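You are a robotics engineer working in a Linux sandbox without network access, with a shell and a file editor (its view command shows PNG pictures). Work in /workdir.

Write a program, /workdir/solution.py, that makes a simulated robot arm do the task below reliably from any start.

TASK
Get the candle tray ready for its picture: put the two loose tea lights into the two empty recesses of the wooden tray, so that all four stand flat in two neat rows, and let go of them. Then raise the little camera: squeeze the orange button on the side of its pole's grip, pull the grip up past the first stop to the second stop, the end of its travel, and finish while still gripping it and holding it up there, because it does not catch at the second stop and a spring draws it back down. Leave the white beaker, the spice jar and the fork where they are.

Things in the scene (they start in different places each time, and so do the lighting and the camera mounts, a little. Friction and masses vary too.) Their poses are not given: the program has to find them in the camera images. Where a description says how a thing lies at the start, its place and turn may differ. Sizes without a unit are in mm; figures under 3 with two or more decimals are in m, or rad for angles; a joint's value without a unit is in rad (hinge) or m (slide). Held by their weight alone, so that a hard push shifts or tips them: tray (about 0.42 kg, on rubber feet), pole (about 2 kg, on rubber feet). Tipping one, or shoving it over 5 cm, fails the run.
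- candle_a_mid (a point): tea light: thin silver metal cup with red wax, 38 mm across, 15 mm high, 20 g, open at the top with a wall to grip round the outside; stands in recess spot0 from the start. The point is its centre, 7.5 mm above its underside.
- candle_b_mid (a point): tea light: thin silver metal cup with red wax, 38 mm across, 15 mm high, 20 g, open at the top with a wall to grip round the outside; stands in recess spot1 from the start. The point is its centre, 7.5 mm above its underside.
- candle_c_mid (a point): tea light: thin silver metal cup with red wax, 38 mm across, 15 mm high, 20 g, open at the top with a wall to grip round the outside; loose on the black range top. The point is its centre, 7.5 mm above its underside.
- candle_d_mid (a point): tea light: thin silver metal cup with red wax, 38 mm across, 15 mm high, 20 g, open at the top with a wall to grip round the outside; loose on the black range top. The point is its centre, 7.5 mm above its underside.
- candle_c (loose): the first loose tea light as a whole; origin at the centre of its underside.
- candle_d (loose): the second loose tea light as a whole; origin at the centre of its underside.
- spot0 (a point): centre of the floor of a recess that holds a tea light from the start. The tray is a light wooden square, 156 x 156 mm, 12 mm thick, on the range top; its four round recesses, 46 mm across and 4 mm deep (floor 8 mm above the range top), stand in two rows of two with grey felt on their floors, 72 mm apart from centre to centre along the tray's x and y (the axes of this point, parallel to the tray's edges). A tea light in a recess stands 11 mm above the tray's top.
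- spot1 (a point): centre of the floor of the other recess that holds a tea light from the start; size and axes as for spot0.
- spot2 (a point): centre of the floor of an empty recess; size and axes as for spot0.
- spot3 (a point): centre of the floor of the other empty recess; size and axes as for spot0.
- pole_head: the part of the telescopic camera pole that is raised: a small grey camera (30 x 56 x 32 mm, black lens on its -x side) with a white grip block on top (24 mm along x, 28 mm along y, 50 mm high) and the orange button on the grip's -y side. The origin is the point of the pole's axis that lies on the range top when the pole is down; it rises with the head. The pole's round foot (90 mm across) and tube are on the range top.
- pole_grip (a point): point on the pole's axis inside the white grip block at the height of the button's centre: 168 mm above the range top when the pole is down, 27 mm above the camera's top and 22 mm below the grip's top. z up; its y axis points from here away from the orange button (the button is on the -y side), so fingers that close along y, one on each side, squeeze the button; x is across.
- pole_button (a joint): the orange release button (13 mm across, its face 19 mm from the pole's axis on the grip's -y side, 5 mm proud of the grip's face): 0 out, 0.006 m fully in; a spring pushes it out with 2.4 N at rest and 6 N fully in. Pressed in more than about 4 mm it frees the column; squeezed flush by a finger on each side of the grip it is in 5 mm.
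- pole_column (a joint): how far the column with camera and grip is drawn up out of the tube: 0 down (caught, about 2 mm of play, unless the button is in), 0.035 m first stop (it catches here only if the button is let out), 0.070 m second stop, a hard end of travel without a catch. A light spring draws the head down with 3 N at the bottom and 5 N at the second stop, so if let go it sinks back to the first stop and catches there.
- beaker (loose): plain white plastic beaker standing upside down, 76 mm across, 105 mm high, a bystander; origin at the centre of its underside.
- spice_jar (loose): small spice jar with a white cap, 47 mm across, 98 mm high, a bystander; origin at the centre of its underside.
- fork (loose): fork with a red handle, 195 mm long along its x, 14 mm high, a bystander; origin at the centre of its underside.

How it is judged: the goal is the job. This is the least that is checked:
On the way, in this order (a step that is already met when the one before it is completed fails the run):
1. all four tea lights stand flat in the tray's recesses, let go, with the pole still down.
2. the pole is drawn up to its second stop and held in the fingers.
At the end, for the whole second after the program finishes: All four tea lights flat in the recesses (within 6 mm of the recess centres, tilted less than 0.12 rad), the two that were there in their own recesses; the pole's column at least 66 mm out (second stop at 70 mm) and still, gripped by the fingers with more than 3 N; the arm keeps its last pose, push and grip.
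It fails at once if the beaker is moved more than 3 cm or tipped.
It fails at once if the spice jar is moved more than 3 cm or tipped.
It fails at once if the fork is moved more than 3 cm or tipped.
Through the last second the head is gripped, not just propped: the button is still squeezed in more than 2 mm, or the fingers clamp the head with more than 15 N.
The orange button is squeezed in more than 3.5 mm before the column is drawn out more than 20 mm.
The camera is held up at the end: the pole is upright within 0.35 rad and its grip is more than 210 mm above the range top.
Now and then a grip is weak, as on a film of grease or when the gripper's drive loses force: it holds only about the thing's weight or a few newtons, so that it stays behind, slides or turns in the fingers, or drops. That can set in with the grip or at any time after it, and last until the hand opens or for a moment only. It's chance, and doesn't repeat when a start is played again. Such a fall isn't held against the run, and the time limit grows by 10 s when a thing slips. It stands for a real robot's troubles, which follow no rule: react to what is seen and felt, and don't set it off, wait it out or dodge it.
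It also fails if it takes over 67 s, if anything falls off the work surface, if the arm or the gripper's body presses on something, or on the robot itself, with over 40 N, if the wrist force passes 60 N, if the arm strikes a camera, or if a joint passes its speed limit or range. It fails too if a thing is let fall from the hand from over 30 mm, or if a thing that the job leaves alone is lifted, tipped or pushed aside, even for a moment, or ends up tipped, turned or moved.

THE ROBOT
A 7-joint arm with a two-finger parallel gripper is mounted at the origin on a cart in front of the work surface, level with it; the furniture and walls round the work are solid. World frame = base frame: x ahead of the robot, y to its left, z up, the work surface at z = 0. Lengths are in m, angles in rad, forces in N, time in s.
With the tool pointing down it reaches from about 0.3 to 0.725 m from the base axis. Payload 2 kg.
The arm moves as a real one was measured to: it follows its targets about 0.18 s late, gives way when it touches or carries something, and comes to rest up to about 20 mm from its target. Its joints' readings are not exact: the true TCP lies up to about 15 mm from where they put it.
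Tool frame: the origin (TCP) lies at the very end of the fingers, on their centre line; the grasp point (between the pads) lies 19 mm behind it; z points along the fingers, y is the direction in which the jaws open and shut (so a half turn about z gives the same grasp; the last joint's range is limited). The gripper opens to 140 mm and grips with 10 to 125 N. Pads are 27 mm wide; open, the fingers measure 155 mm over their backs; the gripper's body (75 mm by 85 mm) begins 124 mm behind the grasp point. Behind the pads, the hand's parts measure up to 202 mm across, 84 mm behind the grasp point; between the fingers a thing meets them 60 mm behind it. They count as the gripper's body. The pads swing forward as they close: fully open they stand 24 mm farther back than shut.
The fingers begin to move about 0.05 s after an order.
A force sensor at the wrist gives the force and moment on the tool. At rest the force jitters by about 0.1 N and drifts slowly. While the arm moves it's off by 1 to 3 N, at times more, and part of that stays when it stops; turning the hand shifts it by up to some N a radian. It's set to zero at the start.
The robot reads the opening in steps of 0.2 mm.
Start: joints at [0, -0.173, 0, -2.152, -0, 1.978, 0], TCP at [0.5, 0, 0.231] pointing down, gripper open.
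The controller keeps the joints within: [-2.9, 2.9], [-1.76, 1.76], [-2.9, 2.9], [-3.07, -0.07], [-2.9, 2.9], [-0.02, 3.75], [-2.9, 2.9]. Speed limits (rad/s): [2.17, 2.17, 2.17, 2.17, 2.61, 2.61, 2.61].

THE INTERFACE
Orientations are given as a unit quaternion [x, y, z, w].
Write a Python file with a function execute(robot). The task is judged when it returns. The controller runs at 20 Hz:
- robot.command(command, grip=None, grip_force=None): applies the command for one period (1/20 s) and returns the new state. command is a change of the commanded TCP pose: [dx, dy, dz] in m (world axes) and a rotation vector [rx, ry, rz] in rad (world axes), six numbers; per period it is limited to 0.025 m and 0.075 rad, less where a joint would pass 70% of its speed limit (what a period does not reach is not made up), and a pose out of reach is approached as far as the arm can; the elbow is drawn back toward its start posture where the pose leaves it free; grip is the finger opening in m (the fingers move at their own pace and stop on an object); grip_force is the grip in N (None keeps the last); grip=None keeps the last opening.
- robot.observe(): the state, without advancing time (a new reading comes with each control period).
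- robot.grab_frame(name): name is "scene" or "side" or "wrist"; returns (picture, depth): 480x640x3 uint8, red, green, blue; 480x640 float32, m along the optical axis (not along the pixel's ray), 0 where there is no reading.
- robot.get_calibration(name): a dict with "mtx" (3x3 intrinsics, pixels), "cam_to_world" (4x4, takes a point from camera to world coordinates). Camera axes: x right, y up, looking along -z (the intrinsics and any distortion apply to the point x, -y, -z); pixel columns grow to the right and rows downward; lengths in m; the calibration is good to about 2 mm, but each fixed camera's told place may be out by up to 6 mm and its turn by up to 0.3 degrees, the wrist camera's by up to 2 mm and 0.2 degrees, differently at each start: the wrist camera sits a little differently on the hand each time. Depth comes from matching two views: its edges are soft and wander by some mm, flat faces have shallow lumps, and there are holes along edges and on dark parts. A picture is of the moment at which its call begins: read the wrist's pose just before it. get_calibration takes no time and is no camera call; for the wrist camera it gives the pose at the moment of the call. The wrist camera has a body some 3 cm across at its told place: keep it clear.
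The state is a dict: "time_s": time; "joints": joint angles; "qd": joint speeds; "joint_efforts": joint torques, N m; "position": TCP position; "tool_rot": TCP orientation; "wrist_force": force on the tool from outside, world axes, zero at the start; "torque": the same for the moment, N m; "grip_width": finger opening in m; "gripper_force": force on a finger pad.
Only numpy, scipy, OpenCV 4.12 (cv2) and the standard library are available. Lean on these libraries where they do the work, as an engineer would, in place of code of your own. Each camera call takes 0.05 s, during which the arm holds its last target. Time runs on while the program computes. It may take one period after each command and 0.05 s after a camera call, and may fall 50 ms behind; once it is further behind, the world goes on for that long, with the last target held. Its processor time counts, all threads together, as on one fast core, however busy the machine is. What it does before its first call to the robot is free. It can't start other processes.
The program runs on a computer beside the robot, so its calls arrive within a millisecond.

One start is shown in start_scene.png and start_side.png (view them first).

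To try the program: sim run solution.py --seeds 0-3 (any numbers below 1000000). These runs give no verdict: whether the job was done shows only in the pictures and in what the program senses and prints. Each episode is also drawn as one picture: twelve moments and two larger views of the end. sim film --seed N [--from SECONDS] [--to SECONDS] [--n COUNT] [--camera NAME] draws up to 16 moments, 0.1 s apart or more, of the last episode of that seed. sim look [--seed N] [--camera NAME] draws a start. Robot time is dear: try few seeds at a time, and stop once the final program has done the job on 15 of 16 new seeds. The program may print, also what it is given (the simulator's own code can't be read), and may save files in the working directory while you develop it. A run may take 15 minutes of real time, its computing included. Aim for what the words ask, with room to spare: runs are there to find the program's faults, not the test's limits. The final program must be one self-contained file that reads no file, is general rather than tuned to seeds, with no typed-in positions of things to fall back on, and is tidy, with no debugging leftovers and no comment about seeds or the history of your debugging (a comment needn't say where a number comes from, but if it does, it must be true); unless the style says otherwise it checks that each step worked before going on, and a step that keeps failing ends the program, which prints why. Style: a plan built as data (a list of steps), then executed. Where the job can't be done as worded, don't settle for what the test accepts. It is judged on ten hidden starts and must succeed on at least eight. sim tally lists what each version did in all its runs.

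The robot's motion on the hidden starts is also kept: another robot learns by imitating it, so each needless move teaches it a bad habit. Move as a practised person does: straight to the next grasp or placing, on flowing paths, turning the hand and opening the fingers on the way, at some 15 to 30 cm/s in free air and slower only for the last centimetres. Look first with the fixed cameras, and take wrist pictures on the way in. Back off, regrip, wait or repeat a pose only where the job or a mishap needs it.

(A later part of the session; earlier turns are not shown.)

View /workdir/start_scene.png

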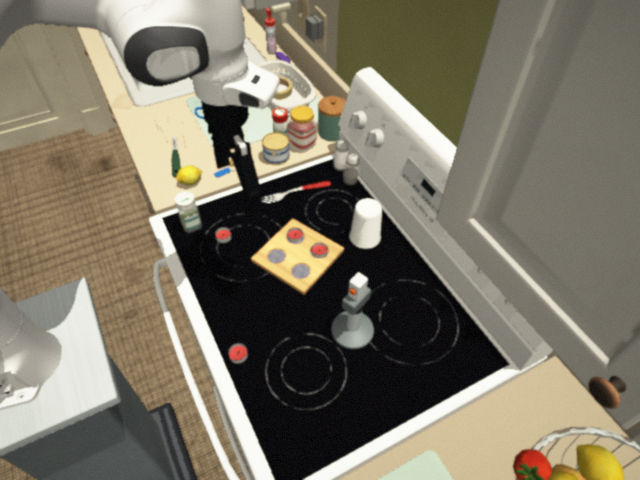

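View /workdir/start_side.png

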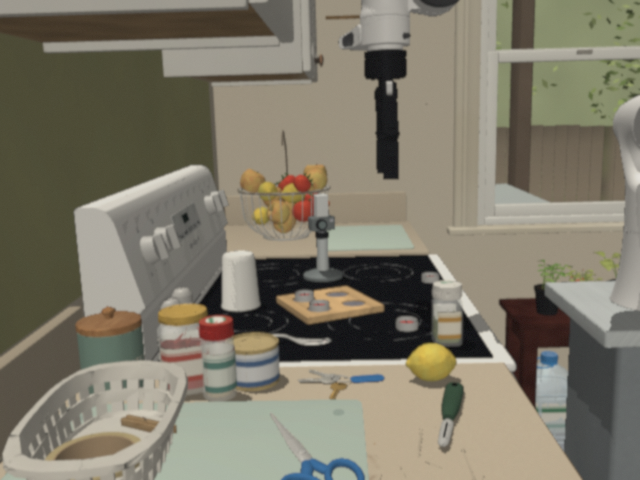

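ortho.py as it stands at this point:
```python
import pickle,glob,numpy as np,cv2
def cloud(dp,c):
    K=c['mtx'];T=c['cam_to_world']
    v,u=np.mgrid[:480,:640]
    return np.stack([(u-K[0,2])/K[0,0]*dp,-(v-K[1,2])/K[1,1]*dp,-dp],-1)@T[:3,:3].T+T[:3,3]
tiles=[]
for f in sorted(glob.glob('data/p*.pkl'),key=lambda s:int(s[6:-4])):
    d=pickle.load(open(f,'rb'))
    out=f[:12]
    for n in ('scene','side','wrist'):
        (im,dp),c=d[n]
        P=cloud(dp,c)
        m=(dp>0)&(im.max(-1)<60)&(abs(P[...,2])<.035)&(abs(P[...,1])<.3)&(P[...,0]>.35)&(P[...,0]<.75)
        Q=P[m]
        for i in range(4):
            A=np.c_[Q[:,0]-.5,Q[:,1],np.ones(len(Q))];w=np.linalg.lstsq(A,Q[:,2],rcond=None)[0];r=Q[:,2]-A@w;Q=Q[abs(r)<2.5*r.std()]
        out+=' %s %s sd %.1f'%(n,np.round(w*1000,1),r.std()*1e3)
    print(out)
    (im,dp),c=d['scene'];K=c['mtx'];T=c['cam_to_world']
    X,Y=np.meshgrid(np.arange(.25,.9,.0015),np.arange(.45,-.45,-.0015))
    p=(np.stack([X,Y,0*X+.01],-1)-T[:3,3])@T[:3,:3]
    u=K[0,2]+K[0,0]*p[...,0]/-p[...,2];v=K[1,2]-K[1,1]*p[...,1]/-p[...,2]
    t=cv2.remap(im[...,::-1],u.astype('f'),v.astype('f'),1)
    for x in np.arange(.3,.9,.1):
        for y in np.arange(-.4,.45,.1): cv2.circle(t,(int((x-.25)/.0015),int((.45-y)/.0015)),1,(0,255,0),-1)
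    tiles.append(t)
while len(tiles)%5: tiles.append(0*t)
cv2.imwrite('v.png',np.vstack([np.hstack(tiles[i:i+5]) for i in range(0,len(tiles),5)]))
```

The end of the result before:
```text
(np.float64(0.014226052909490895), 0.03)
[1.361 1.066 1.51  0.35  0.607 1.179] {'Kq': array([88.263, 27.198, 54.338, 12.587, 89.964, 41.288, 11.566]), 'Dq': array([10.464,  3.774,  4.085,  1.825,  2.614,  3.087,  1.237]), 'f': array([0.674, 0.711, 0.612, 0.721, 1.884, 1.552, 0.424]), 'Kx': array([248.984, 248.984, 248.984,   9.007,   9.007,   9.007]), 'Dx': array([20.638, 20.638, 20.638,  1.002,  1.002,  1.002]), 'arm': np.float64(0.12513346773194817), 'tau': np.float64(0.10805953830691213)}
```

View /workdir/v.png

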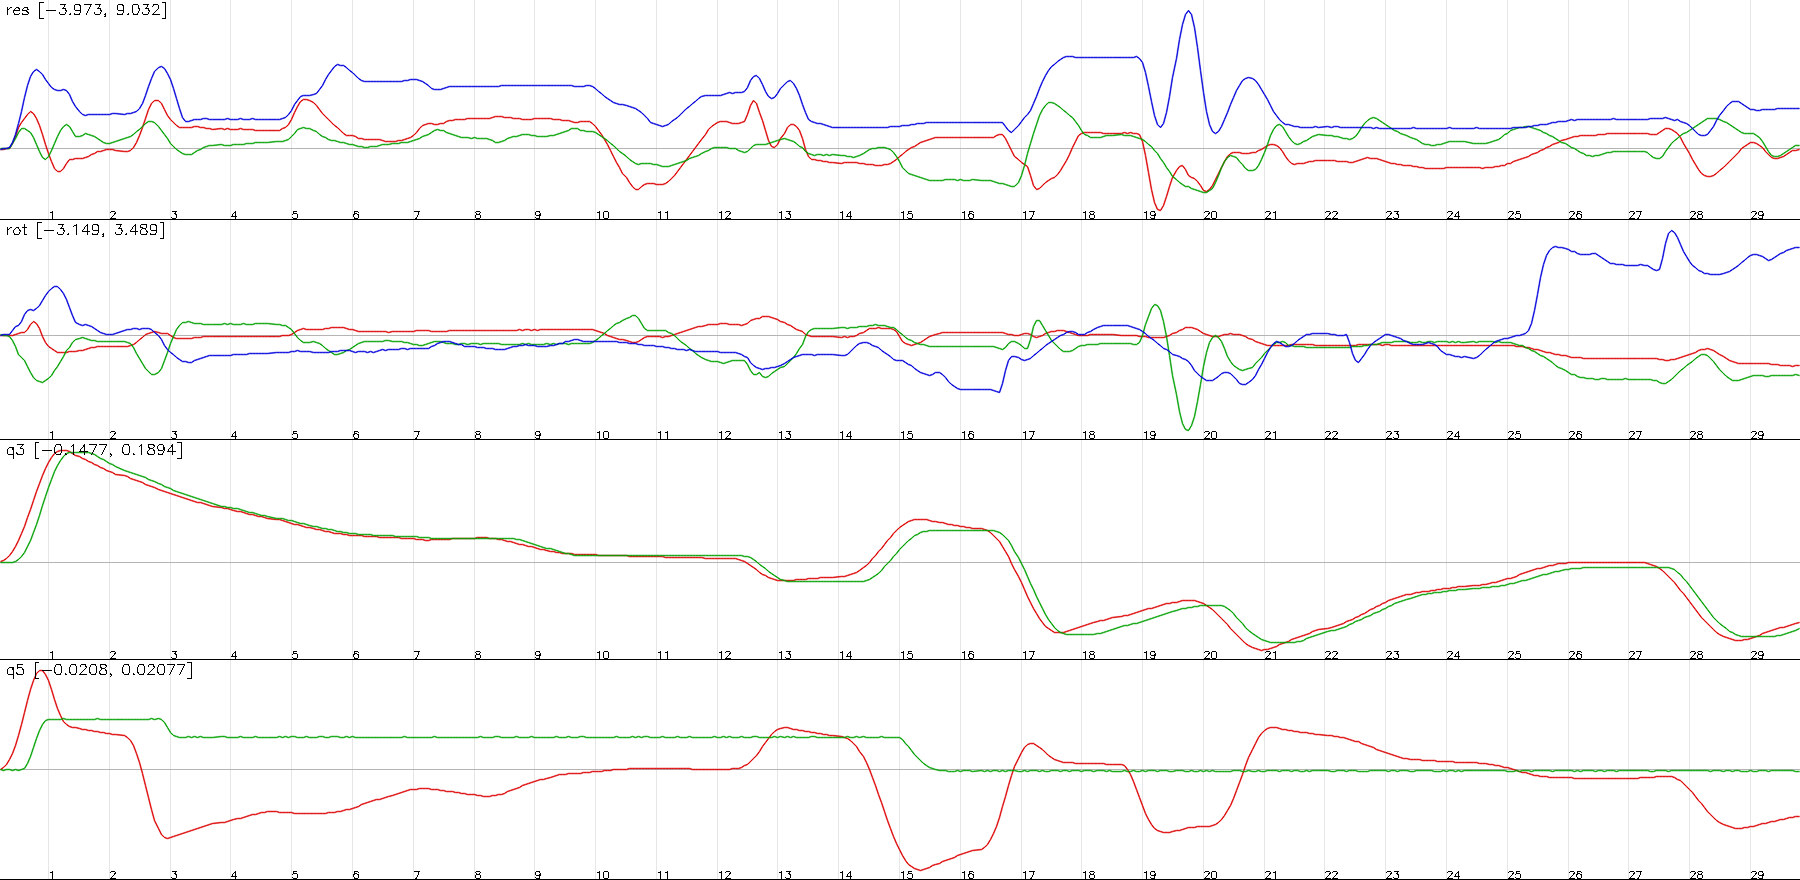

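```bash
cd /workdir; python3 - <<'E'
import pickle,numpy as np,cv2
from scipy.spatial.transform import Rotation as R
log,pics=pickle.load(open('exp/e1.pkl','rb'))
D={p[0]:p for p in pics}
def cloud(dp,c):
    K=c['mtx'];T=c['cam_to_world'];v,u=np.mgrid[:480,:640]
    return np.stack([(u-K[0,2])/K[0,0]*dp,-(v-K[1,2])/K[1,1]*dp,-dp],-1)@T[:3,:3].T+T[:3,3]
r1=[];r2=[]
for tag,u,v,h,z0,z1 in [('c',287,266,40,-.005,.025),('tray',240,285+40,80,-.005,.03),('tray',240,415,50,0,.03),('pole',268,360,70,.1,.2),('pole3',280,115,70,.1,.2)]:
    _,s,c,(im,dp),_,_=D[tag];P=cloud(dp,c)
    sl=np.s_[v-h:v+h,u-h:u+h]
    z=cv2.applyColorMap(np.clip((P[...,2]-z0)/(z1-z0)*255,0,255).astype(np.uint8),cv2.COLORMAP_JET);z[dp==0]=0
    r1.append(cv2.resize(im[sl][...,::-1],(400,400),interpolation=0));r2.append(cv2.resize(z[sl],(400,400),interpolation=0))
r3=[]
for tag in ('start','a','b','closed'):
    _,s,c,(im,dp),_,_=D[tag];P=cloud(dp,c)[dp>0];Q=(P-s['position'])@R.from_quat(s['tool_rot']).as_matrix();Q=Q[Q[:,2]<.02]
    t=np.full((400,500,3),255,np.uint8)
    for k in range(-120,121,20): cv2.line(t,(250+2*k,0),(250+2*k,400),(200,200,200))
    for k in range(0,200,20): cv2.line(t,(0,380-2*k),(500,380-2*k),(200,200,200))
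    x=np.clip(250+Q[:,1]*2000,0,499).astype(int);y=np.clip(380+Q[:,2]*2000,0,399).astype(int)
    t[y,x]=cv2.applyColorMap(np.clip(-Q[:,0]/.04*255,0,255).astype(np.uint8)[:,None],cv2.COLORMAP_JET)[:,0];r3.append(t)
cv2.imwrite('v.png',np.vstack([np.hstack(r1),np.hstack(r2),np.hstack(r3)]))
d=pickle.load(open('data/p0.pkl','rb'))
for n in ('side','scene'):
    (im,dp),c=d[n];P=cloud(dp,c)[dp>0]
    for y0 in np.arange(-.6,.5,.2):
        m=(P[:,2]>.33)&(P[:,2]<.85)&(P[:,0]>.6)&(P[:,1]>y0)&(P[:,1]<y0+.2)
        if m.sum()>50:
            Q=P[m];k=Q[:,0]<np.percentile(Q[:,0],3)+.03;print(n,round(y0,1),'xmin',np.percentile(Q[:,0],1).round(3),'zmin there',Q[k,2].min().round(3))
E
```

View /workdir/v.png

```text
side -0.6 xmin 0.646 zmin there 0.456
side -0.4 xmin 0.65 zmin there 0.457
side -0.2 xmin 0.983 zmin there 0.33
side 0.0 xmin 0.961 zmin there 0.33
side 0.2 xmin 0.648 zmin there 0.456
side 0.4 xmin 0.646 zmin there 0.456
scene -0.6 xmin 0.641 zmin there 0.433
scene -0.4 xmin 0.642 zmin there 0.441
scene -0.2 xmin 0.819 zmin there 0.336
scene 0.0 xmin 0.984 zmin there 0.33
scene 0.2 xmin 0.986 zmin there 0.33
```

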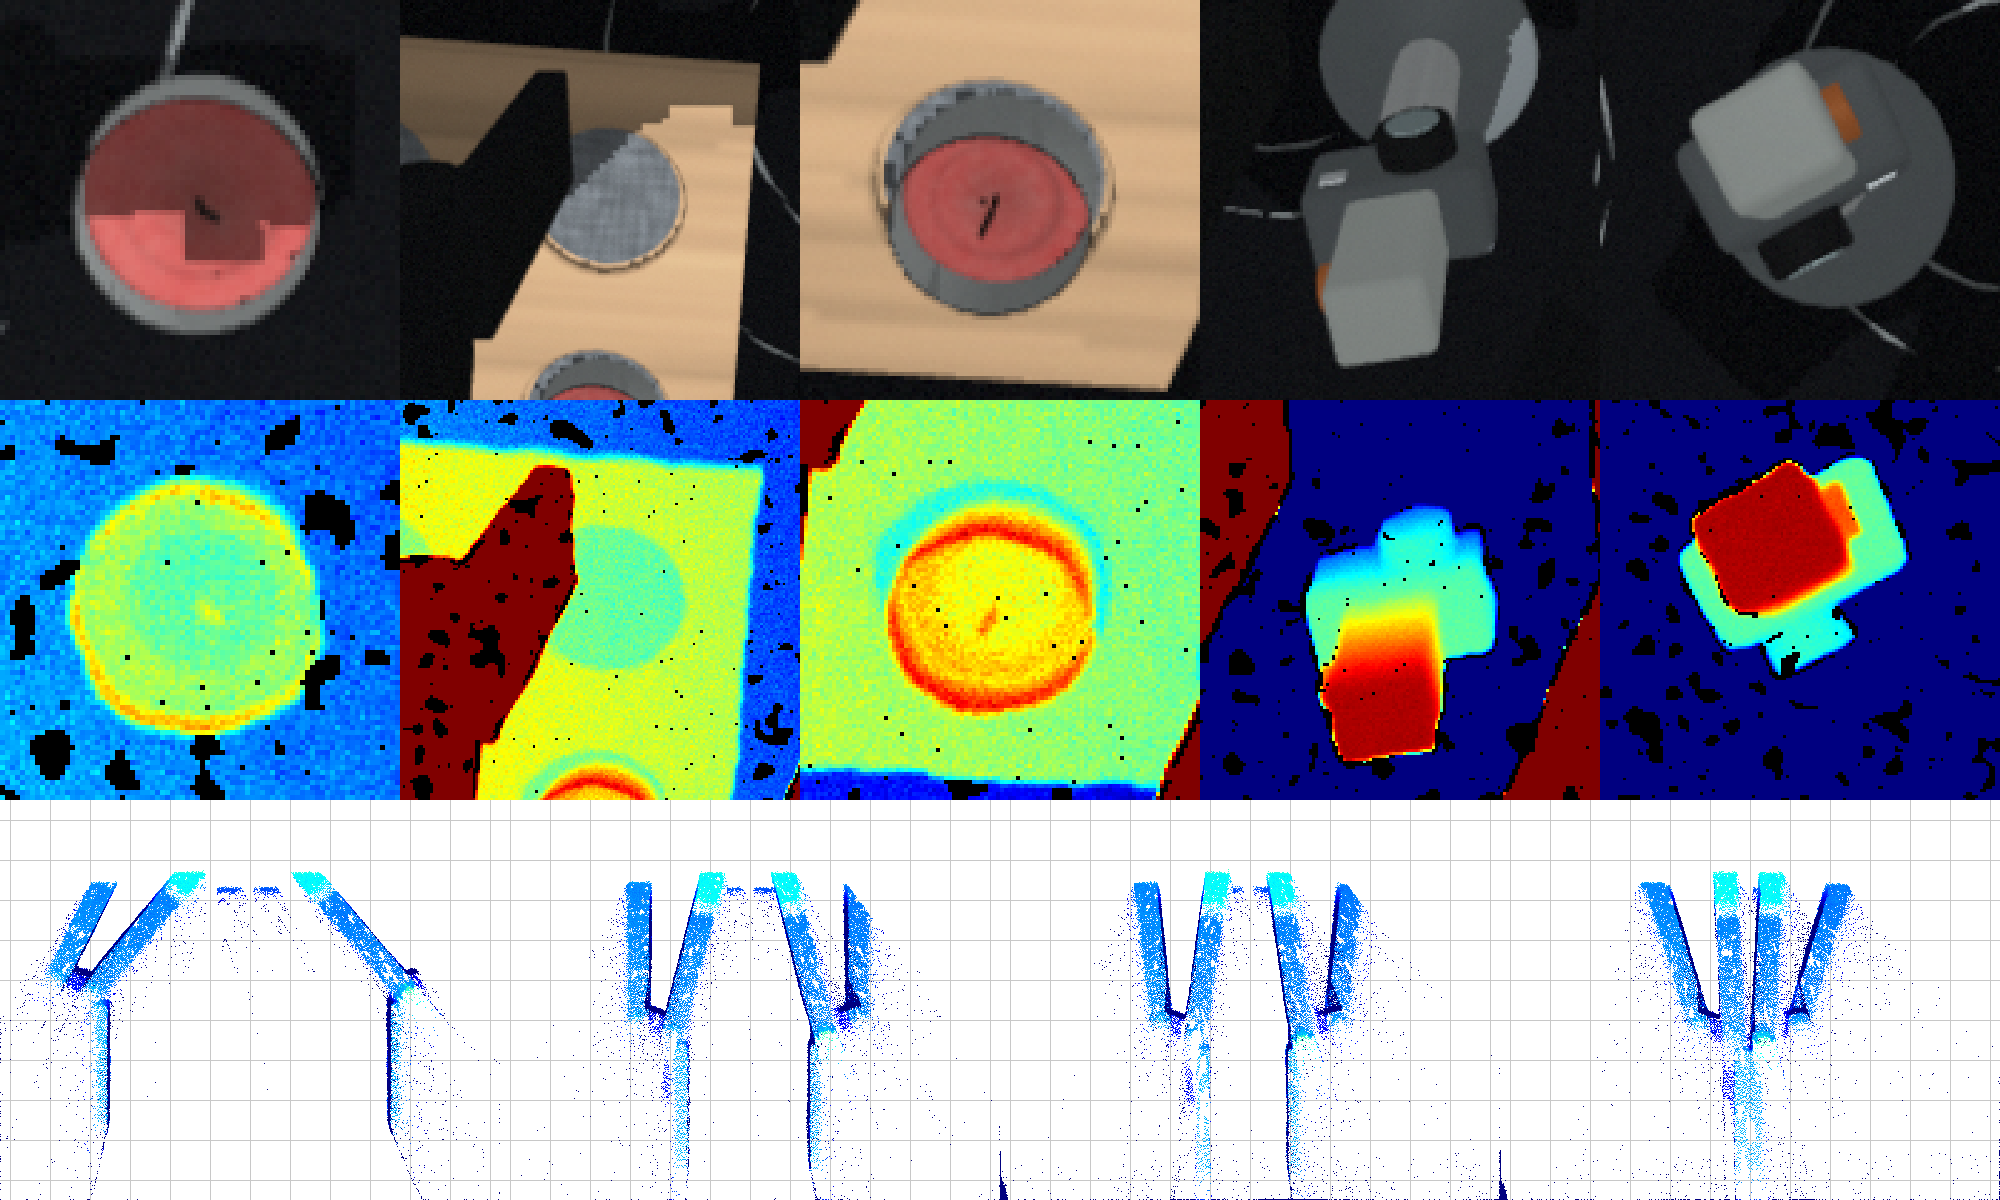

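```bash
cd /workdir; cat > part1.py <<'E'
"""Fill the candle tray, then draw the camera pole up to its second stop and hold it there.

The fixed cameras give the layout; wrist pictures taken on the way in give the last
millimetres. The job is a list of steps (make_plan) that run_plan carries out and checks.
Lengths are in m, angles in rad, forces in N. A hand pose is [x, y, z, yaw], fingers down,
with z measured from the range top.
"""
from dataclasses import dataclass
from typing import Callable

import cv2
import numpy as np
from scipy.interpolate import BSpline
from scipy.optimize import least_squares
from scipy.spatial.transform import Rotation

cv2.setNumThreads(1)

# Sizes of the things.
CANDLE_RADIUS, CANDLE_HEIGHT = 0.019, 0.015
WAX_RADIUS, WAX_EDGE_HEIGHT, WAX_MEAN_HEIGHT = 0.018, 0.011, 0.0095
TRAY_HALF, TRAY_TOP = 0.078, 0.012
RECESS_RADIUS, RECESS_FLOOR = 0.023, 0.008
RECESSES = 0.036 * np.array([[1, 1], [-1, 1], [-1, -1], [1, -1]])
GRIP_HALF, GRIP_TOP = np.array([0.012, 0.014]), 0.190
CAMERA_HALF, CAMERA_BELOW_TOP = np.array([0.015, 0.028]), 0.049
COLUMN_TRAVEL = 0.070


class StepFailed(Exception):
    """A step did not work; the message says why."""


def turn(angle):
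    """Matrix of a turn in the plane."""
    c, s = np.cos(angle), np.sin(angle)
    return np.array([[c, -s], [s, c]])


def length(vectors):
    return np.linalg.norm(vectors, axis=-1)


def wrap(angle, period):
    return (angle + period / 2) % period - period / 2


# ------------------------------------------------------------------ pictures

class View:
    """One colour and depth picture, and the pose of the camera that took it."""

    def __init__(self, robot, name):
        state = robot.observe()
        calibration = robot.get_calibration(name)
        self.rgb, self.depth = robot.grab_frame(name)
        self.name = name
        self.mtx = np.asarray(calibration["mtx"])
        pose = np.asarray(calibration["cam_to_world"])
        self.rot, self.eye = pose[:3, :3] @ np.diag([1.0, -1.0, -1.0]), pose[:3, 3].copy()
        self.tcp = np.array(state["position"])
        self.hand = Rotation.from_quat(state["tool_rot"]).as_matrix()
        self.tilt, self.rise = np.zeros(3), 0.0
        self._level()

    def _level(self):
        """Turn and lift the view about the TCP so that the black range top lies at z = 0."""
        u, v = self.pixels(6)
        points = self.points(u, v)
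        flat = points[(self.rgb[v, u].max(-1) < 70) & (abs(points[:, 2]) < 0.03)] - [*self.tcp[:2], 0]
        if len(flat) < 60:
            raise StepFailed(f"the {self.name} camera does not see the range top")
        basis, keep = np.c_[flat[:, :2], np.ones(len(flat))], slice(None)
        for _ in range(5):
            plane = np.linalg.lstsq(basis[keep], flat[keep, 2], rcond=None)[0]
            error = abs(flat[:, 2] - basis @ plane)
            keep = error <= 3 * np.median(error)
        self.floor = flat[keep, :2] + self.tcp[:2]
        self.tilt, self.rise = np.array([-plane[1], plane[0], 0.0]), -plane[2]
        fix = Rotation.from_rotvec(self.tilt).as_matrix()
        self.rot, self.hand = fix @ self.rot, fix @ self.hand
        self.eye = self.tcp + fix @ (self.eye - self.tcp) + [0, 0, self.rise]
        self.tcp[2] += self.rise

    def pixels(self, stride):
        v, u = np.mgrid[:self.depth.shape[0]:stride, :self.depth.shape[1]:stride]
        return u.ravel(), v.ravel()

    def rays(self, u, v):
        (fx, _, cx), (_, fy, cy) = self.mtx[:2]
        return np.stack([(u - cx) / fx, (v - cy) / fy, np.ones(np.shape(u))], -1) @ self.rot.T

    def points(self, u, v):
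        """World points of pixels; NaN where there is no depth."""
        depth = self.depth[v, u]
        return self.eye + self.rays(u, v) * np.where(depth > 0, depth, np.nan)[..., None]

    def on_plane(self, u, v, z):
        """Where the pixels' rays meet the level plane at height z."""
        rays = self.rays(u, v)
        return self.eye[:2] + rays[..., :2] * ((z - self.eye[2]) / rays[..., 2:])

    def project(self, points):
        seen = (np.asarray(points) - self.eye) @ self.rot @ self.mtx.T
        return seen[..., :2] / np.maximum(seen[..., 2:], 1e-3)

    def window(self, xy, radius, heights):
        """Mask of the pixels that can show an upright cylinder."""
        ring = [xy + turn(a)[0] * radius for a in np.arange(12) * np.pi / 6]
        corners = self.project([[*p, z] for p in ring for z in heights])
        mask = np.zeros(self.depth.shape, np.uint8)
        cv2.fillConvexPoly(mask, cv2.convexHull(corners.clip(-5e3, 5e3).astype(np.int32)), 1)
        return mask

    def red(self):
        r, g, b = cv2.split(self.rgb.astype(np.float32))
        return ((r > 1.45 * g) & (r > g + 22) & (g - b < 0.22 * (r - b))).astype(np.uint8)

    def wood(self):
        hsv = cv2.cvtColor(self.rgb, cv2.COLOR_RGB2HSV)
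        return cv2.inRange(hsv, (9, 55, 45), (32, 200, 255)) // 255

    def outline(self, mask, hidden_above):
        """Points on a mask's edge, less those where the frame or a higher thing cuts it off."""
        x, y, w, h = cv2.boundingRect(mask)
        x, y = max(x - 1, 0), max(y - 1, 0)
        box = mask[y:y + h + 2, x:x + w + 2].astype(np.int8)
        found = []
        for axis, step in ((0, np.array([0, 1])), (1, np.array([1, 0]))):
            jump = np.diff(box, axis=axis)
            v, u = np.nonzero(jump)
            edge = np.c_[u + x, v + y] + 0.5 * step
            beyond = np.rint(edge - 2.5 * jump[v, u][:, None] * step).astype(int)
            beyond = beyond.clip(0, np.array(mask.shape[::-1]) - 1)
            found.append(edge[~(self.points(*beyond.T)[:, 2] > hidden_above)])
        return np.vstack(found).T


def blobs(mask, min_pixels):
    """Pixel columns and rows of each connected patch of a mask."""
    count, labels, stats, _ = cv2.connectedComponentsWithStats(mask)
    for i in range(1, count):
        x, y, w, h, area = stats[i]
        if area >= min_pixels:
            v, u = np.nonzero(labels[y:y + h, x:x + w] == i)
            yield u + x, v + y


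def patch(view, u, v):
    """Mask of the given pixels, with any holes among them filled."""
    mask = np.zeros(view.depth.shape, np.uint8)
    mask[v, u] = 1
    contours, _ = cv2.findContours(mask, cv2.RETR_EXTERNAL, cv2.CHAIN_APPROX_SIMPLE)
    return cv2.drawContours(mask, contours, -1, 1, cv2.FILLED)


def robust_fit(misfit, guess, scales):
    """Fit an outline, coarse to fine; returns the parameters and the misfit of each point."""
    for scale in scales:
        guess = least_squares(misfit, guess, loss="cauchy", f_scale=scale, x_scale="jac",
                              max_nfev=12, ftol=1e-4, gtol=None).x
    return guess, abs(misfit(guess))


def box_distance(points, pose, half, corner=0.0):
    """Signed distance from a rectangle with the pose [x, y, yaw] and rounded corners."""
    over = abs((points - pose[:2]) @ turn(pose[2])) - half + corner
    return length(np.maximum(over, 0)) + np.minimum(over.max(-1), 0) - corner


# ------------------------------------------------------------------ finding the things

@dataclass
class Candle:
    xy: np.ndarray
    base: float = 0.0   # height of its underside
    tilt: float = 0.0


def find_candles(view, region):
    """The tea lights whose wax shows within a mask of the picture."""
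    candles = []
    for u, v in blobs(view.red() & region, 30):
        points = view.points(u, v)
        points = points[np.isfinite(points[:, 2])]
        if len(points) < 15:
            continue
        wax = np.median(points[:, 2])
        spread = view.on_plane(u, v, wax)
        short, long = sorted(cv2.minAreaRect(spread.astype(np.float32))[1])
        if short < 0.019 or not 0.026 < long < 0.046:
            continue
        base = wax - WAX_MEAN_HEIGHT
        edge = view.outline(patch(view, u, v), base + 0.03)
        if edge.shape[1] < 20:
            continue
        # The wax that shows is the part of its disc that also lies within the cup's mouth.
        rings = np.array([view.on_plane(*edge, base + z) for z in (WAX_EDGE_HEIGHT, CANDLE_HEIGHT)])
        xy, misfit = robust_fit(lambda c: length(rings - c).max(0) - WAX_RADIUS, spread.mean(0), [0.001])
        if np.median(misfit) < 0.002:
            inner = points[length(points[:, :2] - xy) < 0.014]
            plane = np.linalg.lstsq(np.c_[inner[:, :2] - xy, np.ones(len(inner))], inner[:, 2], rcond=None)[0]
            candles.append(Candle(xy, base, float(np.arctan(length(plane[:2])))))
    return candles


def candle_near(view, xy, radius, base=0.0):
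    """The tea light nearest to a place, or None if there is none within the radius."""
    region = view.window(xy, radius + 0.025, (base, base + 0.03))
    near = [c for c in find_candles(view, region) if length(c.xy - xy) < radius]
    return min(near, key=lambda c: length(c.xy - xy), default=None)


def recess_places(tray):
    return tray[:2] + RECESSES @ turn(tray[2]).T


def fit_tray(view, guess):
    """Refine the tray's [x, y, yaw] on the edges of its wood; None if too little of it shows."""
    wood = view.wood() & view.window(guess[:2], 0.135, (0, TRAY_TOP))
    wood = cv2.morphologyEx(wood, cv2.MORPH_OPEN, np.ones((3, 3), np.uint8))
    edge = view.outline(wood, TRAY_TOP + 0.007)
    if edge.shape[1] < 100:
        return None
    edge = edge[:, ::edge.shape[1] // 400 + 1]
    top, floor, foot = (view.on_plane(*edge, z) for z in (TRAY_TOP, RECESS_FLOOR, 0.001))

    def misfit(pose):
        # Walls that face the camera are wood too, so those edges lie at the walls' feet.
        rim = np.minimum(box_distance(top, pose, TRAY_HALF), box_distance(foot, pose, TRAY_HALF))
        places = recess_places(pose)[:, None]
        hole = RECESS_RADIUS - np.maximum(length(top - places), length(floor - places)).min(0)
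        return np.where(abs(rim) < abs(hole), rim, hole)

    pose, error = robust_fit(misfit, guess, [0.005, 0.001])
    return pose if np.mean(error < 0.002) > 0.5 else None


def find_tray(view, region):
    """The tray's [x, y, yaw] from the largest patch of wood within a mask of the picture."""
    u, v = max(blobs(view.wood() & region, 300), key=lambda b: len(b[0]), default=(None, None))
    if u is None:
        return None
    centre, _, degrees = cv2.minAreaRect(view.on_plane(u, v, TRAY_TOP).astype(np.float32))
    return fit_tray(view, np.array([*centre, np.radians(degrees)]))


@dataclass
class Pole:
    xy: np.ndarray
    yaw: float   # up to a half turn, which gives the same grasp
    top: float   # height of the grip's top


def find_pole(view, xy, radius):
    """The pole's head near a place, from the tops of its grip and camera; None if not seen."""
    v, u = np.nonzero(view.window(xy, radius + 0.035, (0.13, GRIP_TOP + COLUMN_TRAVEL + 0.01)))
    points = view.points(u, v)
    near = (length(points[:, :2] - xy) < radius + 0.035) & (points[:, 2] > 0.125) & ~on_robot(view, points)
    u, v, points = u[near], v[near], points[near]
    bright = view.rgb[v, u].min(-1) > 50
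    if bright.sum() < 40:
        return None
    heights = points[bright, 2]
    top = np.median(heights[heights > np.percentile(heights, 95) - 0.005])
    cap = bright & (abs(points[:, 2] - top) < 0.004)
    if not GRIP_TOP - 0.015 < top < GRIP_TOP + COLUMN_TRAVEL + 0.015 or cap.sum() < 20:
        return None
    centre = np.median(view.on_plane(u[cap], v[cap], top), axis=0)
    shoulder = top - CAMERA_BELOW_TOP
    deck = (abs(points[:, 2] - shoulder) < 0.004) & (length(points[:, :2] - centre) < 0.036)
    if deck.sum() < 20:
        return None
    offsets = points[deck, :2] - centre
    across = np.linalg.eigh(offsets.T @ offsets)[1][:, 0]
    cap_edge = view.on_plane(*view.outline(patch(view, u[cap], v[cap]), top + 0.01), top - 0.002)
    deck_edge = view.on_plane(*view.outline(patch(view, u[deck], v[deck]), shoulder + 0.005), shoulder - 0.002)

    def misfit(pose):
        return np.r_[box_distance(cap_edge, pose, GRIP_HALF, 0.003),
                     box_distance(deck_edge, pose, CAMERA_HALF, 0.003)]

    pose, error = robust_fit(misfit, [*centre, np.arctan2(across[1], across[0])], [0.003, 0.001])
    return Pole(pose[:2], pose[2], top) if np.mean(error < 0.003) > 0.5 else None


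def on_robot(view, points):
    """Which points may belong to the robot: its fingers, or the arm and hand above them."""
    x, y, z = ((points - view.tcp) @ view.hand).T
    if view.name == "wrist":
        pads = (z < 0.008) & (abs(y) > view.width / 2 - 0.006) & (abs(y) < view.width / 2 + 0.02)
        return (abs(x) < 0.03) & (abs(y) < 0.11) & (pads | (z < -0.06))
    reach = length(view.tcp[:2])
    along, aside = (points[:, :2] @ turn(np.arctan2(view.tcp[1], view.tcp[0]))).T
    return ((np.hypot(x, y) < 0.12) & (z < 0.01)) | ((along < reach + 0.12) & (abs(aside) < 0.2) & (z < -0.12))
E
sed -i 's/        self.tilt, self.rise = np.zeros(3), 0.0/        self.width = state["grip_width"]/' part1.py
cat > tp.py <<'E'
import pickle,glob,time,sys,numpy as np,cv2
from part1 import *
np.set_printoptions(suppress=True,precision=1,linewidth=200)
class Fake:
    def __init__(s,d): s.d=d
    def observe(s): return s.d['state']
    def get_calibration(s,n): return s.d[n][1]
    def grab_frame(s,n): return s.d[n][0]
def starts():
    return [Fake(pickle.load(open(f,'rb'))) for f in sorted(glob.glob('data/p*.pkl'),key=lambda s:int(s[6:-4]))]
def fc(c): return '(%.1f %.1f b%.1f t%.2f)'%(*c.xy*1000,c.base*1000,c.tilt)
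def fp(p): return None if p is None else 'pole %.1f %.1f yaw %.1f top %.1f'%(*p.xy*1000,np.degrees(wrap(p.yaw+1.57,np.pi)-1.57),p.top*1000)
def ft(t): return None if t is None else 'tray %.1f %.1f %.1f'%(t[0]*1000,t[1]*1000,np.degrees(wrap(t[2],np.pi/2)))
if __name__=='__main__':
  for i,r in enumerate(starts()):
    sc=View(r,'scene');w=View(r,'wrist')
    hull=cv2.convexHull(sc.floor.astype('f'))[:,0]
    def reg(v):
        m=np.zeros((480,640),np.uint8);cv2.fillConvexPoly(m,v.project(np.c_[hull,0*hull[:,0]+.01]).astype(np.int32),1);return m
    t=find_tray(sc,reg(sc));t0=time.time();t2=fit_tray(w,t);t1=time.time()-t0
    P=sc.points(*sc.pixels(1));m=(abs(P[:,2]-.17)<.03)&(P[:,0]>.36)&(P[:,0]<.72)&(abs(P[:,1])<.36)
    print(i,hull.min(0)*1000,hull.max(0)*1000,ft(t),ft(t2),'%.0fms'%(t1*1e3),fp(find_pole(sc,np.median(P[m,:2],axis=0),.02)),fp(find_pole(w,np.median(P[m,:2],axis=0),.02)))
    print('   S',*map(fc,find_candles(sc,reg(sc))));print('   W',*map(fc,find_candles(w,reg(w))))
  log,pics=pickle.load(open('exp/e1.pkl','rb'))
  for tag,s,c,f,_,_ in pics:
    t0=time.time();w=View(Fake({'state':s,'wrist':(f,c)}),'wrist');t1=time.time()
    a=ft(fit_tray(w,np.array([.58,-.06,0])));t2=time.time();b=fp(find_pole(w,np.array([.565,-.26]),.03));t3=time.time();cs=find_candles(w,np.ones((480,640),np.uint8));t4=time.time()
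    print(tag,a,b,*map(fc,cs),np.diff([t0,t1,t2,t3,t4])*1000)
E
OMP_NUM_THREADS=1 python3 tp.py
```

```text
0 [ 358.3 -458. ] [868.3 249.5] tray 580.0 -66.7 -3.1 tray 580.9 -77.6 -4.3 20ms pole 562.1 -269.6 yaw -62.5 top 189.2 None
   S (670.6 104.0 b-2.4 t0.07) (614.9 -30.5 b6.6 t0.07) (608.7 -102.8 b6.9 t0.07)
   W (570.0 166.0 b-2.0 t0.07) (611.8 -114.5 b6.6 t0.04) (618.3 -42.7 b6.8 t0.01) (675.1 91.1 b-2.0 t0.01)
1 [ 364.4 -453.7] [877.3 252.8] tray 515.6 49.6 27.1 tray 511.3 34.2 25.8 14ms pole 553.4 -179.8 yaw -76.7 top 190.9 pole 549.3 -190.8 yaw -77.8 top 189.1
   S (526.8 97.8 b6.8 t0.11) (560.7 32.4 b6.9 t0.04) (543.6 -294.2 b-2.8 t0.10)
   W (526.5 81.0 b6.6 t0.00) (539.1 -310.2 b-2.1 t0.04) (559.6 15.9 b6.7 t0.03)
2 [ 360.6 -457.1] [875.4 253.6] tray 550.9 -63.1 17.9 None 13ms pole 582.4 -242.8 yaw -53.6 top 188.6 None
   S (478.4 150.4 b-0.5 t0.15) (575.4 -18.7 b6.7 t0.03) (598.8 -90.6 b8.7 t0.18) (510.9 -356.0 b-0.9 t0.02)
   W (482.5 138.0 b-1.9 t0.00) (575.9 -34.3 b6.7 t0.03) (599.5 -103.8 b6.7 t0.02)
Traceback (most recent call last):
  File "/workdir/tp.py", line 20, in <module>
    t=find_tray(sc,reg(sc));t0=time.time();t2=fit_tray(w,t);t1=time.time()-t0
                                              ~~~~~~~~^^^^^
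  File "/workdir/part1.py", line 220, in fit_tray
    wood = view.wood() & view.window(guess[:2], 0.135, (0, TRAY_TOP))
                                     ~~~~~^^^^
TypeError: 'NoneType' object is not subscriptable
```

```bash
cd /workdir; python3 - <<'E'
from tp import *
S=starts();r1=[];r2=[]
for i,n in [(2,'wrist'),(3,'scene'),(2,'scene'),(12,'scene'),(8,'wrist'),(11,'scene')]:
    v=View(S[i],n);m=v.wood();im=v.rgb[...,::-1].copy();im2=im.copy();im2[m>0]=(0,255,0);im2[v.red()>0]=(255,0,255)
    r1.append(im2)
    c=v.project([.55,-.06,.012]).astype(int);print(i,n,np.percentile(cv2.cvtColor(v.rgb,cv2.COLOR_RGB2HSV)[c[1]-8:c[1]+8,c[0]-8:c[0]+8].reshape(-1,3),[5,50,95],axis=0).tolist())
cv2.imwrite('v.png',np.vstack([np.hstack(r1[:3]),np.hstack(r1[3:])]))
E
```

View /workdir/v.png

```text
2 wrist [[17.0, 90.0, 100.0], [17.0, 94.0, 105.0], [18.0, 97.0, 110.0]]
3 scene [[11.75, 24.75, 12.0], [20.0, 115.5, 193.5], [146.25, 132.0, 242.0]]
2 scene [[16.0, 83.0, 119.0], [18.0, 120.0, 128.0], [24.0, 126.0, 251.0]]
12 scene [[4.5, 20.0, 6.0], [90.0, 78.0, 13.0], [151.0, 182.0, 63.25]]
8 wrist [[15.0, 106.0, 162.0], [15.0, 108.0, 167.0], [15.0, 110.0, 184.0]]
11 scene [[17.0, 10.75, 176.0], [24.0, 70.0, 233.0], [101.0, 97.5, 253.0]]
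```

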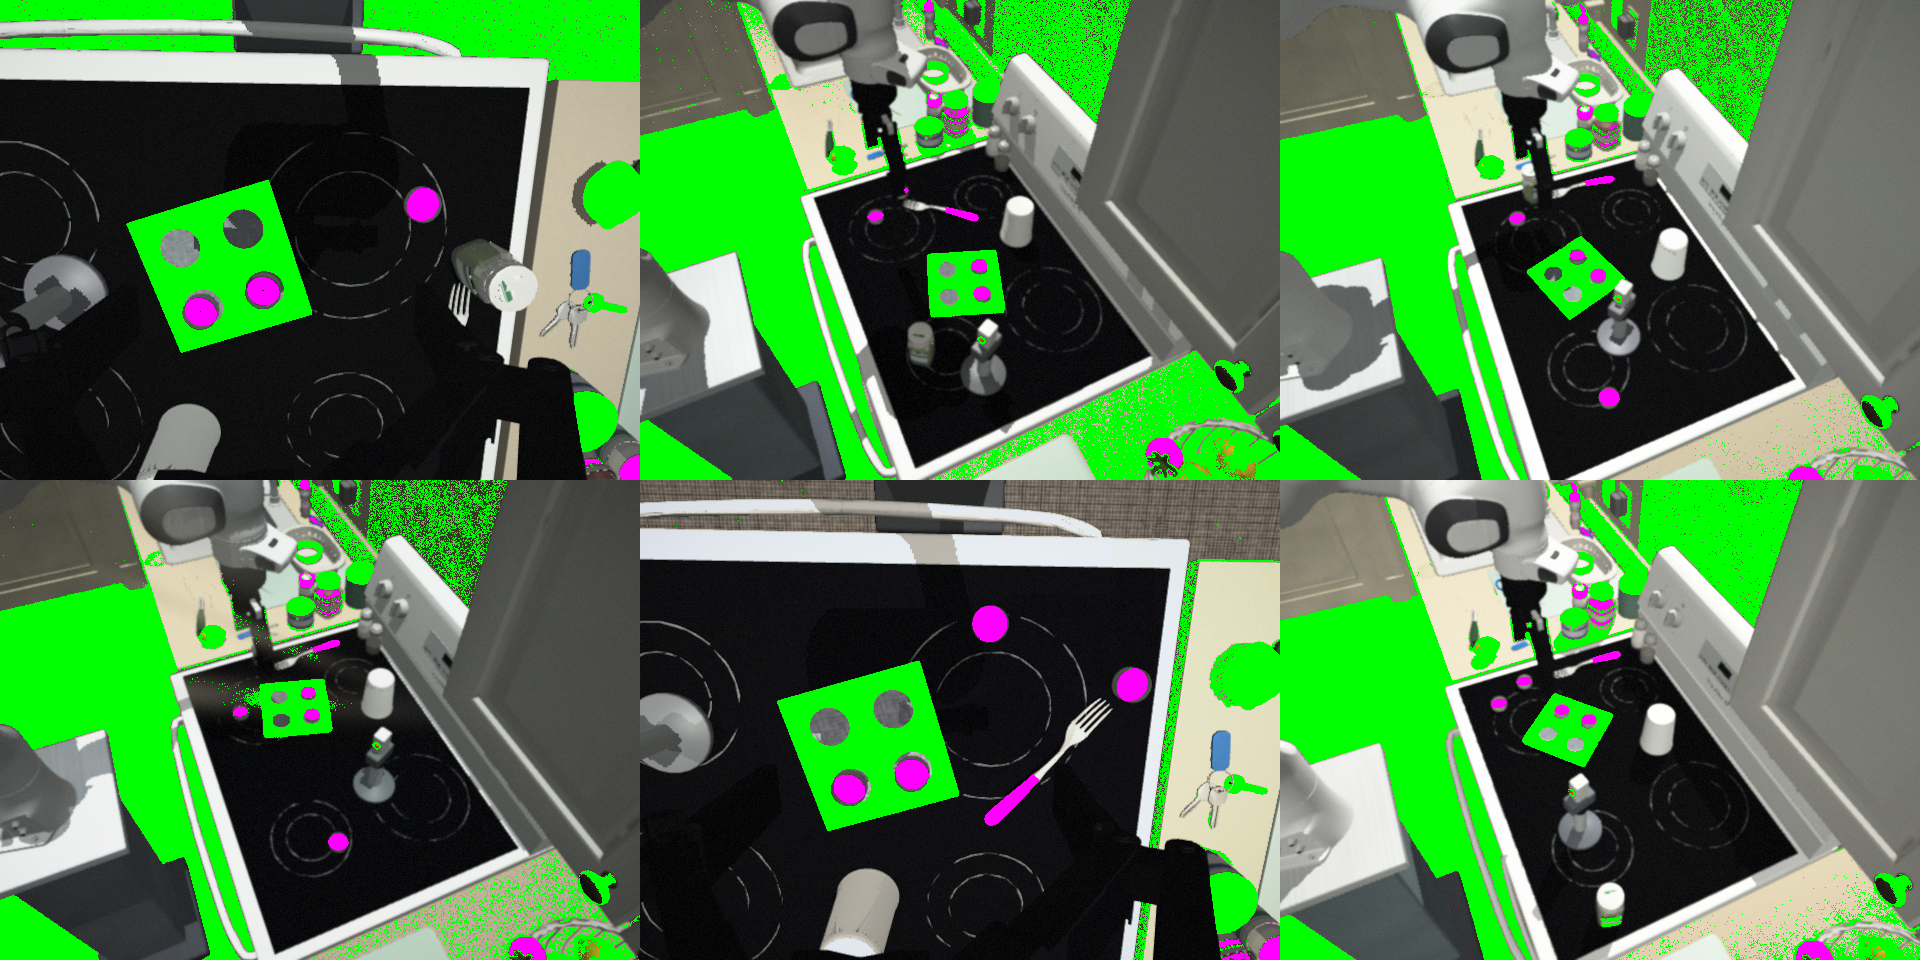

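```bash
cd /workdir; python3 - <<'E'
s=open('part1.py').read()
s=s.replace("0.018, 0.011, 0.0095","0.018, 0.011, 0.0077")
a=s.index("def fit_tray");b=s.index("@dataclass\nclass Pole")
s=s[:a]+'''def tray_wood(view, region):
    """Mask of the wood within a region of the picture that stands as high as the tray."""
    wood = view.wood() & region
    v, u = np.nonzero(wood)
    stray = abs(view.points(u, v)[:, 2] - TRAY_TOP) > 0.0115
    stray |= (view.points(u, v)[:, 2] < 0.005) & (view.rgb[v, u, 0] < 75)   # glare on the range top
    wood[v[stray], u[stray]] = 0
    return cv2.medianBlur(wood, 3)


def match_tray(view, wood, centre, radius, yaws):
    """The rough [x, y, yaw] at which a plan of the tray best covers the wood in a picture."""
    cell = 0.003

    def grid(half):
        steps = np.arange(-round(half / cell), round(half / cell) + 1) * cell
        return np.stack(np.meshgrid(steps, steps), -1)

    ground, plan = centre + grid(0.12 + radius), grid(0.12)
    u, v = np.rint(view.project(np.dstack([ground, np.full(ground.shape[:2], TRAY_TOP)]))).astype(int).T
    seen = cv2.remap(wood, u.T.astype(np.float32), v.T.astype(np.float32), cv2.INTER_NEAREST).astype(np.float32)
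    best = (-np.inf, None)
    for yaw in yaws:
        pose = np.array([0, 0, yaw])
        holes = length(plan[:, :, None] - recess_places(pose)).min(-1) < RECESS_RADIUS
        model = np.where((box_distance(plan, pose, TRAY_HALF) < 0) & ~holes, 1, -1).astype(np.float32)
        _, score, _, (column, row) = cv2.minMaxLoc(cv2.matchTemplate(seen, model, cv2.TM_CCORR))
        if score > best[0]:
            best = (score, np.array([*(ground[row, column] - plan[0, 0]), yaw]))
    return best[1]


def find_tray(view, centre, radius, yaws):
    """The tray's [x, y, yaw] near a place, fitted to its edges; None if too little of it shows."""
    wood = tray_wood(view, view.window(centre, radius + 0.115, (0, TRAY_TOP)))
    edge = view.outline(wood, TRAY_TOP + 0.007)
    if edge.shape[1] < 100:
        return None
    edge = edge[:, ::edge.shape[1] // 400 + 1]
    top, floor, foot = (view.on_plane(*edge, z) for z in (TRAY_TOP, RECESS_FLOOR, 0.001))

    def misfit(fit):
        # Walls that face the camera are wood too, so those edges lie at the walls' feet.
        # The fourth parameter is how far blur makes the wood spread.
        rim = np.minimum(box_distance(top, fit, TRAY_HALF), box_distance(foot, fit, TRAY_HALF))
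        places = recess_places(fit)[:, None]
        hole = RECESS_RADIUS - np.maximum(length(top - places), length(floor - places)).min(0)
        return np.maximum(rim, hole) - fit[3]

    fit, error = robust_fit(misfit, [*match_tray(view, wood, centre, radius, yaws), 0], [0.002, 0.0007])
    return fit[:3] if np.mean(error < 0.002) > 0.5 and abs(fit[3]) < 0.004 else None


'''+s[b:]
s=s.replace('''    stray = abs(view.points(u, v)[:, 2] - TRAY_TOP) > 0.0115
    stray |= (view.points(u, v)[:, 2] < 0.005) & (view.rgb[v, u, 0] < 75)   # glare on the range top
''','''    z = view.points(u, v)[:, 2]
    glare = (z < 0.005) & (view.rgb[v, u, 0] < 75)
    stray = glare | (z < -0.006) | (z > TRAY_TOP + 0.015)
''')
s=s.replace('''    u, v = np.rint(view.project(np.dstack([ground, np.full(ground.shape[:2], TRAY_TOP)]))).astype(int).T
    seen = cv2.remap(wood, u.T.astype(np.float32), v.T.astype(np.float32), cv2.INTER_NEAREST).astype(np.float32)
''','''    pixels = view.project(np.dstack([ground, np.full(ground.shape[:2], TRAY_TOP)]))
    seen = cv2.remap(wood, pixels.astype(np.float32), None, cv2.INTER_NEAREST).astype(np.float32)
''')
open('part1.py','w').write(s)
s=open('tp.py').read()
s=s.replace("t=find_tray(sc,reg(sc));t0=time.time();t2=fit_tray(w,t)","u,v=max(blobs(tray_wood(sc,reg(sc)),100),key=lambda b:len(b[0]));t=find_tray(sc,sc.on_plane(u,v,.012).mean(0),.04,np.arange(15)*np.pi/30);t0=time.time();t2=find_tray(w,t[:2],.03,[t[2]])")
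s=s.replace("fit_tray(w,np.array([.58,-.06,0]))","find_tray(w,np.array([.58,-.06]),.03,[-.05])")
open('tp.py','w').write(s)
E
OMP_NUM_THREADS=1 python3 tp.py
```

```text
0 [ 358.3 -458. ] [868.3 249.5] tray 578.1 -64.4 -3.4 tray 580.8 -77.4 -4.5 20ms pole 562.1 -269.6 yaw -62.5 top 189.2 None
   S (669.9 102.4 b-0.6 t0.10) (614.4 -31.9 b8.4 t0.09) (608.2 -104.0 b8.7 t0.11)
   W (569.4 165.3 b-0.2 t0.07) (611.0 -113.9 b8.4 t0.05) (617.5 -42.4 b8.6 t0.03) (674.0 90.8 b-0.2 t0.03)
1 [ 364.4 -453.7] [877.3 252.8] tray 512.6 51.3 27.0 tray 511.4 34.2 25.9 30ms pole 553.4 -179.8 yaw -76.7 top 190.9 pole 549.3 -190.8 yaw -77.8 top 189.1
   S (526.4 96.3 b8.6 t0.15) (560.3 31.0 b8.7 t0.06) (543.2 -294.9 b-1.0 t0.08)
   W (526.0 80.7 b8.4 t0.01) (538.7 -309.0 b-0.3 t0.02) (559.0 15.9 b8.5 t0.02)
2 [ 360.6 -457.1] [875.4 253.6] tray 553.1 -64.1 18.3 tray 554.2 -79.1 16.9 26ms pole 582.4 -242.8 yaw -53.6 top 188.6 None
   S (478.2 148.8 b1.3 t0.16) (574.9 -19.9 b8.5 t0.04) (598.3 -91.8 b10.5 t0.20) (510.7 -356.7 b0.9 t0.05)
   W (482.2 137.5 b-0.1 t0.02) (575.2 -34.1 b8.5 t0.04) (598.7 -103.3 b8.5 t0.00)
3 [ 356.9 -451.7] [869.8 262.1] tray 598.9 -139.6 -19.8 tray 601.7 -159.7 -20.7 28ms pole 542.9 -347.2 yaw -62.3 top 190.6 None
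   S (479.5 123.2 b-0.4 t0.06) (644.1 -121.7 b8.1 t0.02) (616.8 -190.1 b8.7 t0.05)
   W (486.2 106.2 b0.0 t0.02) (573.0 159.5 b0.2 t0.23) (646.5 -138.3 b8.3 t0.02)
4 [ 361.3 -457.8] [872.4 248.8] tray 483.6 52.3 -7.7 tray 483.9 40.3 -9.2 19ms pole 552.6 -299.2 yaw -49.1 top 190.0 None
   S (538.1 180.7 b2.6 t0.50) (521.8 80.0 b8.4 t0.09) (511.8 10.7 b8.7 t0.07) (545.9 -189.2 b0.9 t0.12)
   W (511.2 1.3 b8.3 t0.01) (522.6 69.5 b8.3 t0.04) (543.6 170.8 b-0.1 t0.04) (543.7 -199.3 b0.3 t0.02)
5 [ 354.1 -457.7] [867.2 253.1] tray 498.7 -112.0 34.7 tray 503.2 -126.5 34.2 26ms pole 602.5 -256.2 yaw -58.6 top 190.7 None
   S (597.5 118.4 b-0.8 t0.08) (547.8 -122.8 b6.7 t0.11) (489.5 -165.6 b8.3 t0.09) (437.8 -355.8 b0.0 t0.14)
   W (493.7 -175.9 b8.6 t0.01) (551.8 -135.4 b8.5 t0.02) (603.5 104.3 b-0.0 t0.03)
6 [ 362.8 -455.4] [875.5 256. ] tray 588.2 55.9 -19.8 tray 589.1 38.8 -21.1 17ms pole 620.9 -193.4 yaw -54.0 top 190.0 None
   S (400.0 207.7 b1.6 t0.02) (636.2 75.4 b6.6 t0.01) (609.3 6.1 b7.3 t0.03) (561.2 -378.5 b-0.1 t0.06)
   W (402.8 196.9 b0.2 t0.02) (608.7 -9.4 b8.6 t0.00) (636.4 59.0 b8.4 t0.03)
7 [ 358.  -454.8] [871.5 256.5] tray 623.7 3.9 18.3 tray 626.4 -15.0 17.4 20ms pole 492.6 -193.1 yaw -63.8 top 190.7 None
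   S (645.9 44.1 b8.4 t0.13) (668.4 -22.9 b8.5 t0.03) (412.3 -293.4 b0.3 t0.09)
   W (579.2 170.8 b-0.0 t0.07) (649.3 28.9 b8.4 t0.01) (671.2 -38.4 b8.3 t0.00)
8 [ 366.9 -458.6] [876.7 250.5] tray 558.0 -56.0 16.6 tray 553.6 -70.2 15.6 18ms pole 541.4 -277.0 yaw -48.7 top 189.0 None
   S (483.8 222.5 b-0.1 t0.08) (582.1 -14.3 b8.7 t0.14) (420.8 67.6 b0.3 t0.15) (599.7 -83.6 b9.0 t0.16)
   W (419.3 57.6 b0.1 t0.04) (482.6 211.0 b-0.0 t0.04) (578.6 -25.3 b8.4 t0.04) (594.8 -94.5 b8.5 t0.04)
9 [ 357.2 -453.2] [870.1 257.1] tray 631.6 21.7 20.9 tray 636.3 4.1 19.7 17ms pole 553.6 -215.1 yaw -25.1 top 190.1 None
   S (651.2 65.5 b9.2 t0.09) (459.5 116.5 b-0.0 t0.10) (673.8 -4.9 b9.8 t0.08)
   W (466.0 103.2 b0.1 t0.02) (594.9 197.7 b-0.1 t0.03) (656.3 51.7 b8.4 t0.03) (678.6 -18.4 b8.5 t0.07)
10 [ 362.8 -453.4] [872.8 255.3] tray 529.0 -60.1 -26.5 tray 528.7 -79.1 -27.1 18ms pole 604.5 -255.9 yaw -73.3 top 189.1 None
   S (428.5 159.6 b-0.4 t0.07) (576.2 -46.9 b7.7 t0.03) (544.6 -109.1 b9.9 t0.05) (412.3 -182.9 b0.0 t0.15)
   W (411.5 -197.3 b0.2 t0.02) (431.2 142.9 b0.0 t0.05) (543.9 -124.6 b8.2 t0.01) (575.0 -64.0 b8.5 t0.03)
11 [ 353.8 -460.1] [864.4 250. ] tray 560.7 13.5 41.3 tray 570.6 2.7 40.5 18ms pole 485.9 -239.4 yaw -73.7 top 189.6 None
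   S (512.7 195.5 b-0.9 t0.15) (431.3 148.7 b-0.1 t0.09) (563.3 60.5 b9.0 t0.16) (611.2 7.4 b9.3 t0.18)
   W (443.6 142.7 b0.0 t0.04) (525.3 187.5 b-0.2 t0.02) (573.9 53.3 b8.5 t0.02) (621.1 0.1 b8.4 t0.03)
12 [ 362.9 -460. ] [873.9 251.9] tray 588.6 42.5 -14.3 tray 588.6 27.9 -16.2 21ms pole 669.1 -223.3 yaw -61.6 top 189.2 None
   S (630.2 62.0 b10.7 t0.08) (461.6 73.7 b1.0 t0.15) (613.5 -5.4 b10.0 t0.15) (543.0 -316.0 b-0.0 t0.16)
   W (462.4 64.8 b0.0 t0.02) (613.7 -15.5 b8.3 t0.03) (630.9 51.4 b8.5 t0.06)
13 [ 359.3 -455.5] [873.  254.5] tray 589.3 -1.4 2.1 tray 591.0 -17.7 1.2 20ms pole 641.2 -187.3 yaw -19.4 top 190.4 pole 639.3 -201.1 yaw -25.6 top 190.8
   S (598.5 196.9 b1.4 t0.52) (510.9 214.8 b1.9 t0.18) (620.5 34.7 b10.0 t0.08) (626.1 -36.8 b9.8 t0.15)
   W (515.9 202.1 b0.0 t0.06) (602.6 182.6 b0.1 t0.32) (623.1 21.0 b8.4 t0.04) (627.9 -50.6 b8.5 t0.01)
start tray 580.8 -77.5 -4.3 None (569.4 165.3 b0.0 t0.13) (611.1 -114.0 b8.4 t0.04) (617.6 -42.5 b8.4 t0.01) (674.0 90.7 b-0.0 t0.07) (744.4 351.5 b86.2 t0.21) [ 6.3 29.9  2.  32.3]
a tray 585.2 -72.8 -3.5 None (570.9 170.8 b-0.3 t0.04) [ 3.  28.   1.4 13.9]
b None None (570.8 173.3 b-0.4 t0.08) [ 3.5 26.8  1.6 12.7]
closed None None [ 3.6 33.9  1.2  6.5]
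c tray 584.6 -74.5 -3.6 None (571.2 169.3 b-0.1 t0.01) (622.0 -39.7 b8.1 t0.01) (676.5 94.5 b-0.3 t0.08) [ 2.5 19.3  1.2 15.5]
d tray 583.5 -73.7 -3.7 None (675.2 96.1 b-0.1 t0.05) (570.2 169.4 b-0.0 t0.01) [ 2.5 22.5  1.2 11.4]
tray tray 582.0 -74.1 -3.7 None (567.6 168.1 b-0.2 t0.05) (617.7 -38.3 b8.2 t0.02) [ 2.4 20.1  1.  11.7]
pole tray 577.7 -79.6 -4.4 pole 561.2 -280.1 yaw -61.5 top 190.4 (672.1 88.5 b-0.2 t0.06) (615.2 -45.4 b8.6 t0.04) (608.3 -116.7 b8.9 t0.04) [ 2.4 21.2 12.1 13.5]
pole2 tray 578.5 -78.1 -4.3 pole 560.5 -278.9 yaw -63.4 top 190.5 (567.9 164.1 b-0.0 t0.09) (608.9 -115.5 b8.6 t0.02) (615.7 -43.9 b8.5 t0.01) (672.4 89.4 b0.0 t0.04) [ 2.8 17.2 13.2 14.7]
pole3 tray 576.3 -76.6 -4.3 pole 558.9 -278.6 yaw -60.4 top 190.6 (607.3 -115.0 b8.4 t0.03) (614.2 -43.4 b8.4 t0.02) (670.7 89.5 b-0.0 t0.02) [ 2.4 18.1 17.3 14.8]
far tray 576.0 -77.1 -4.4 None (605.8 -115.6 b8.6 t0.07) (612.5 -44.2 b8.5 t0.02) (670.5 91.0 b0.1 t0.08) [ 2.1 18.6  3.9 14.1]
```

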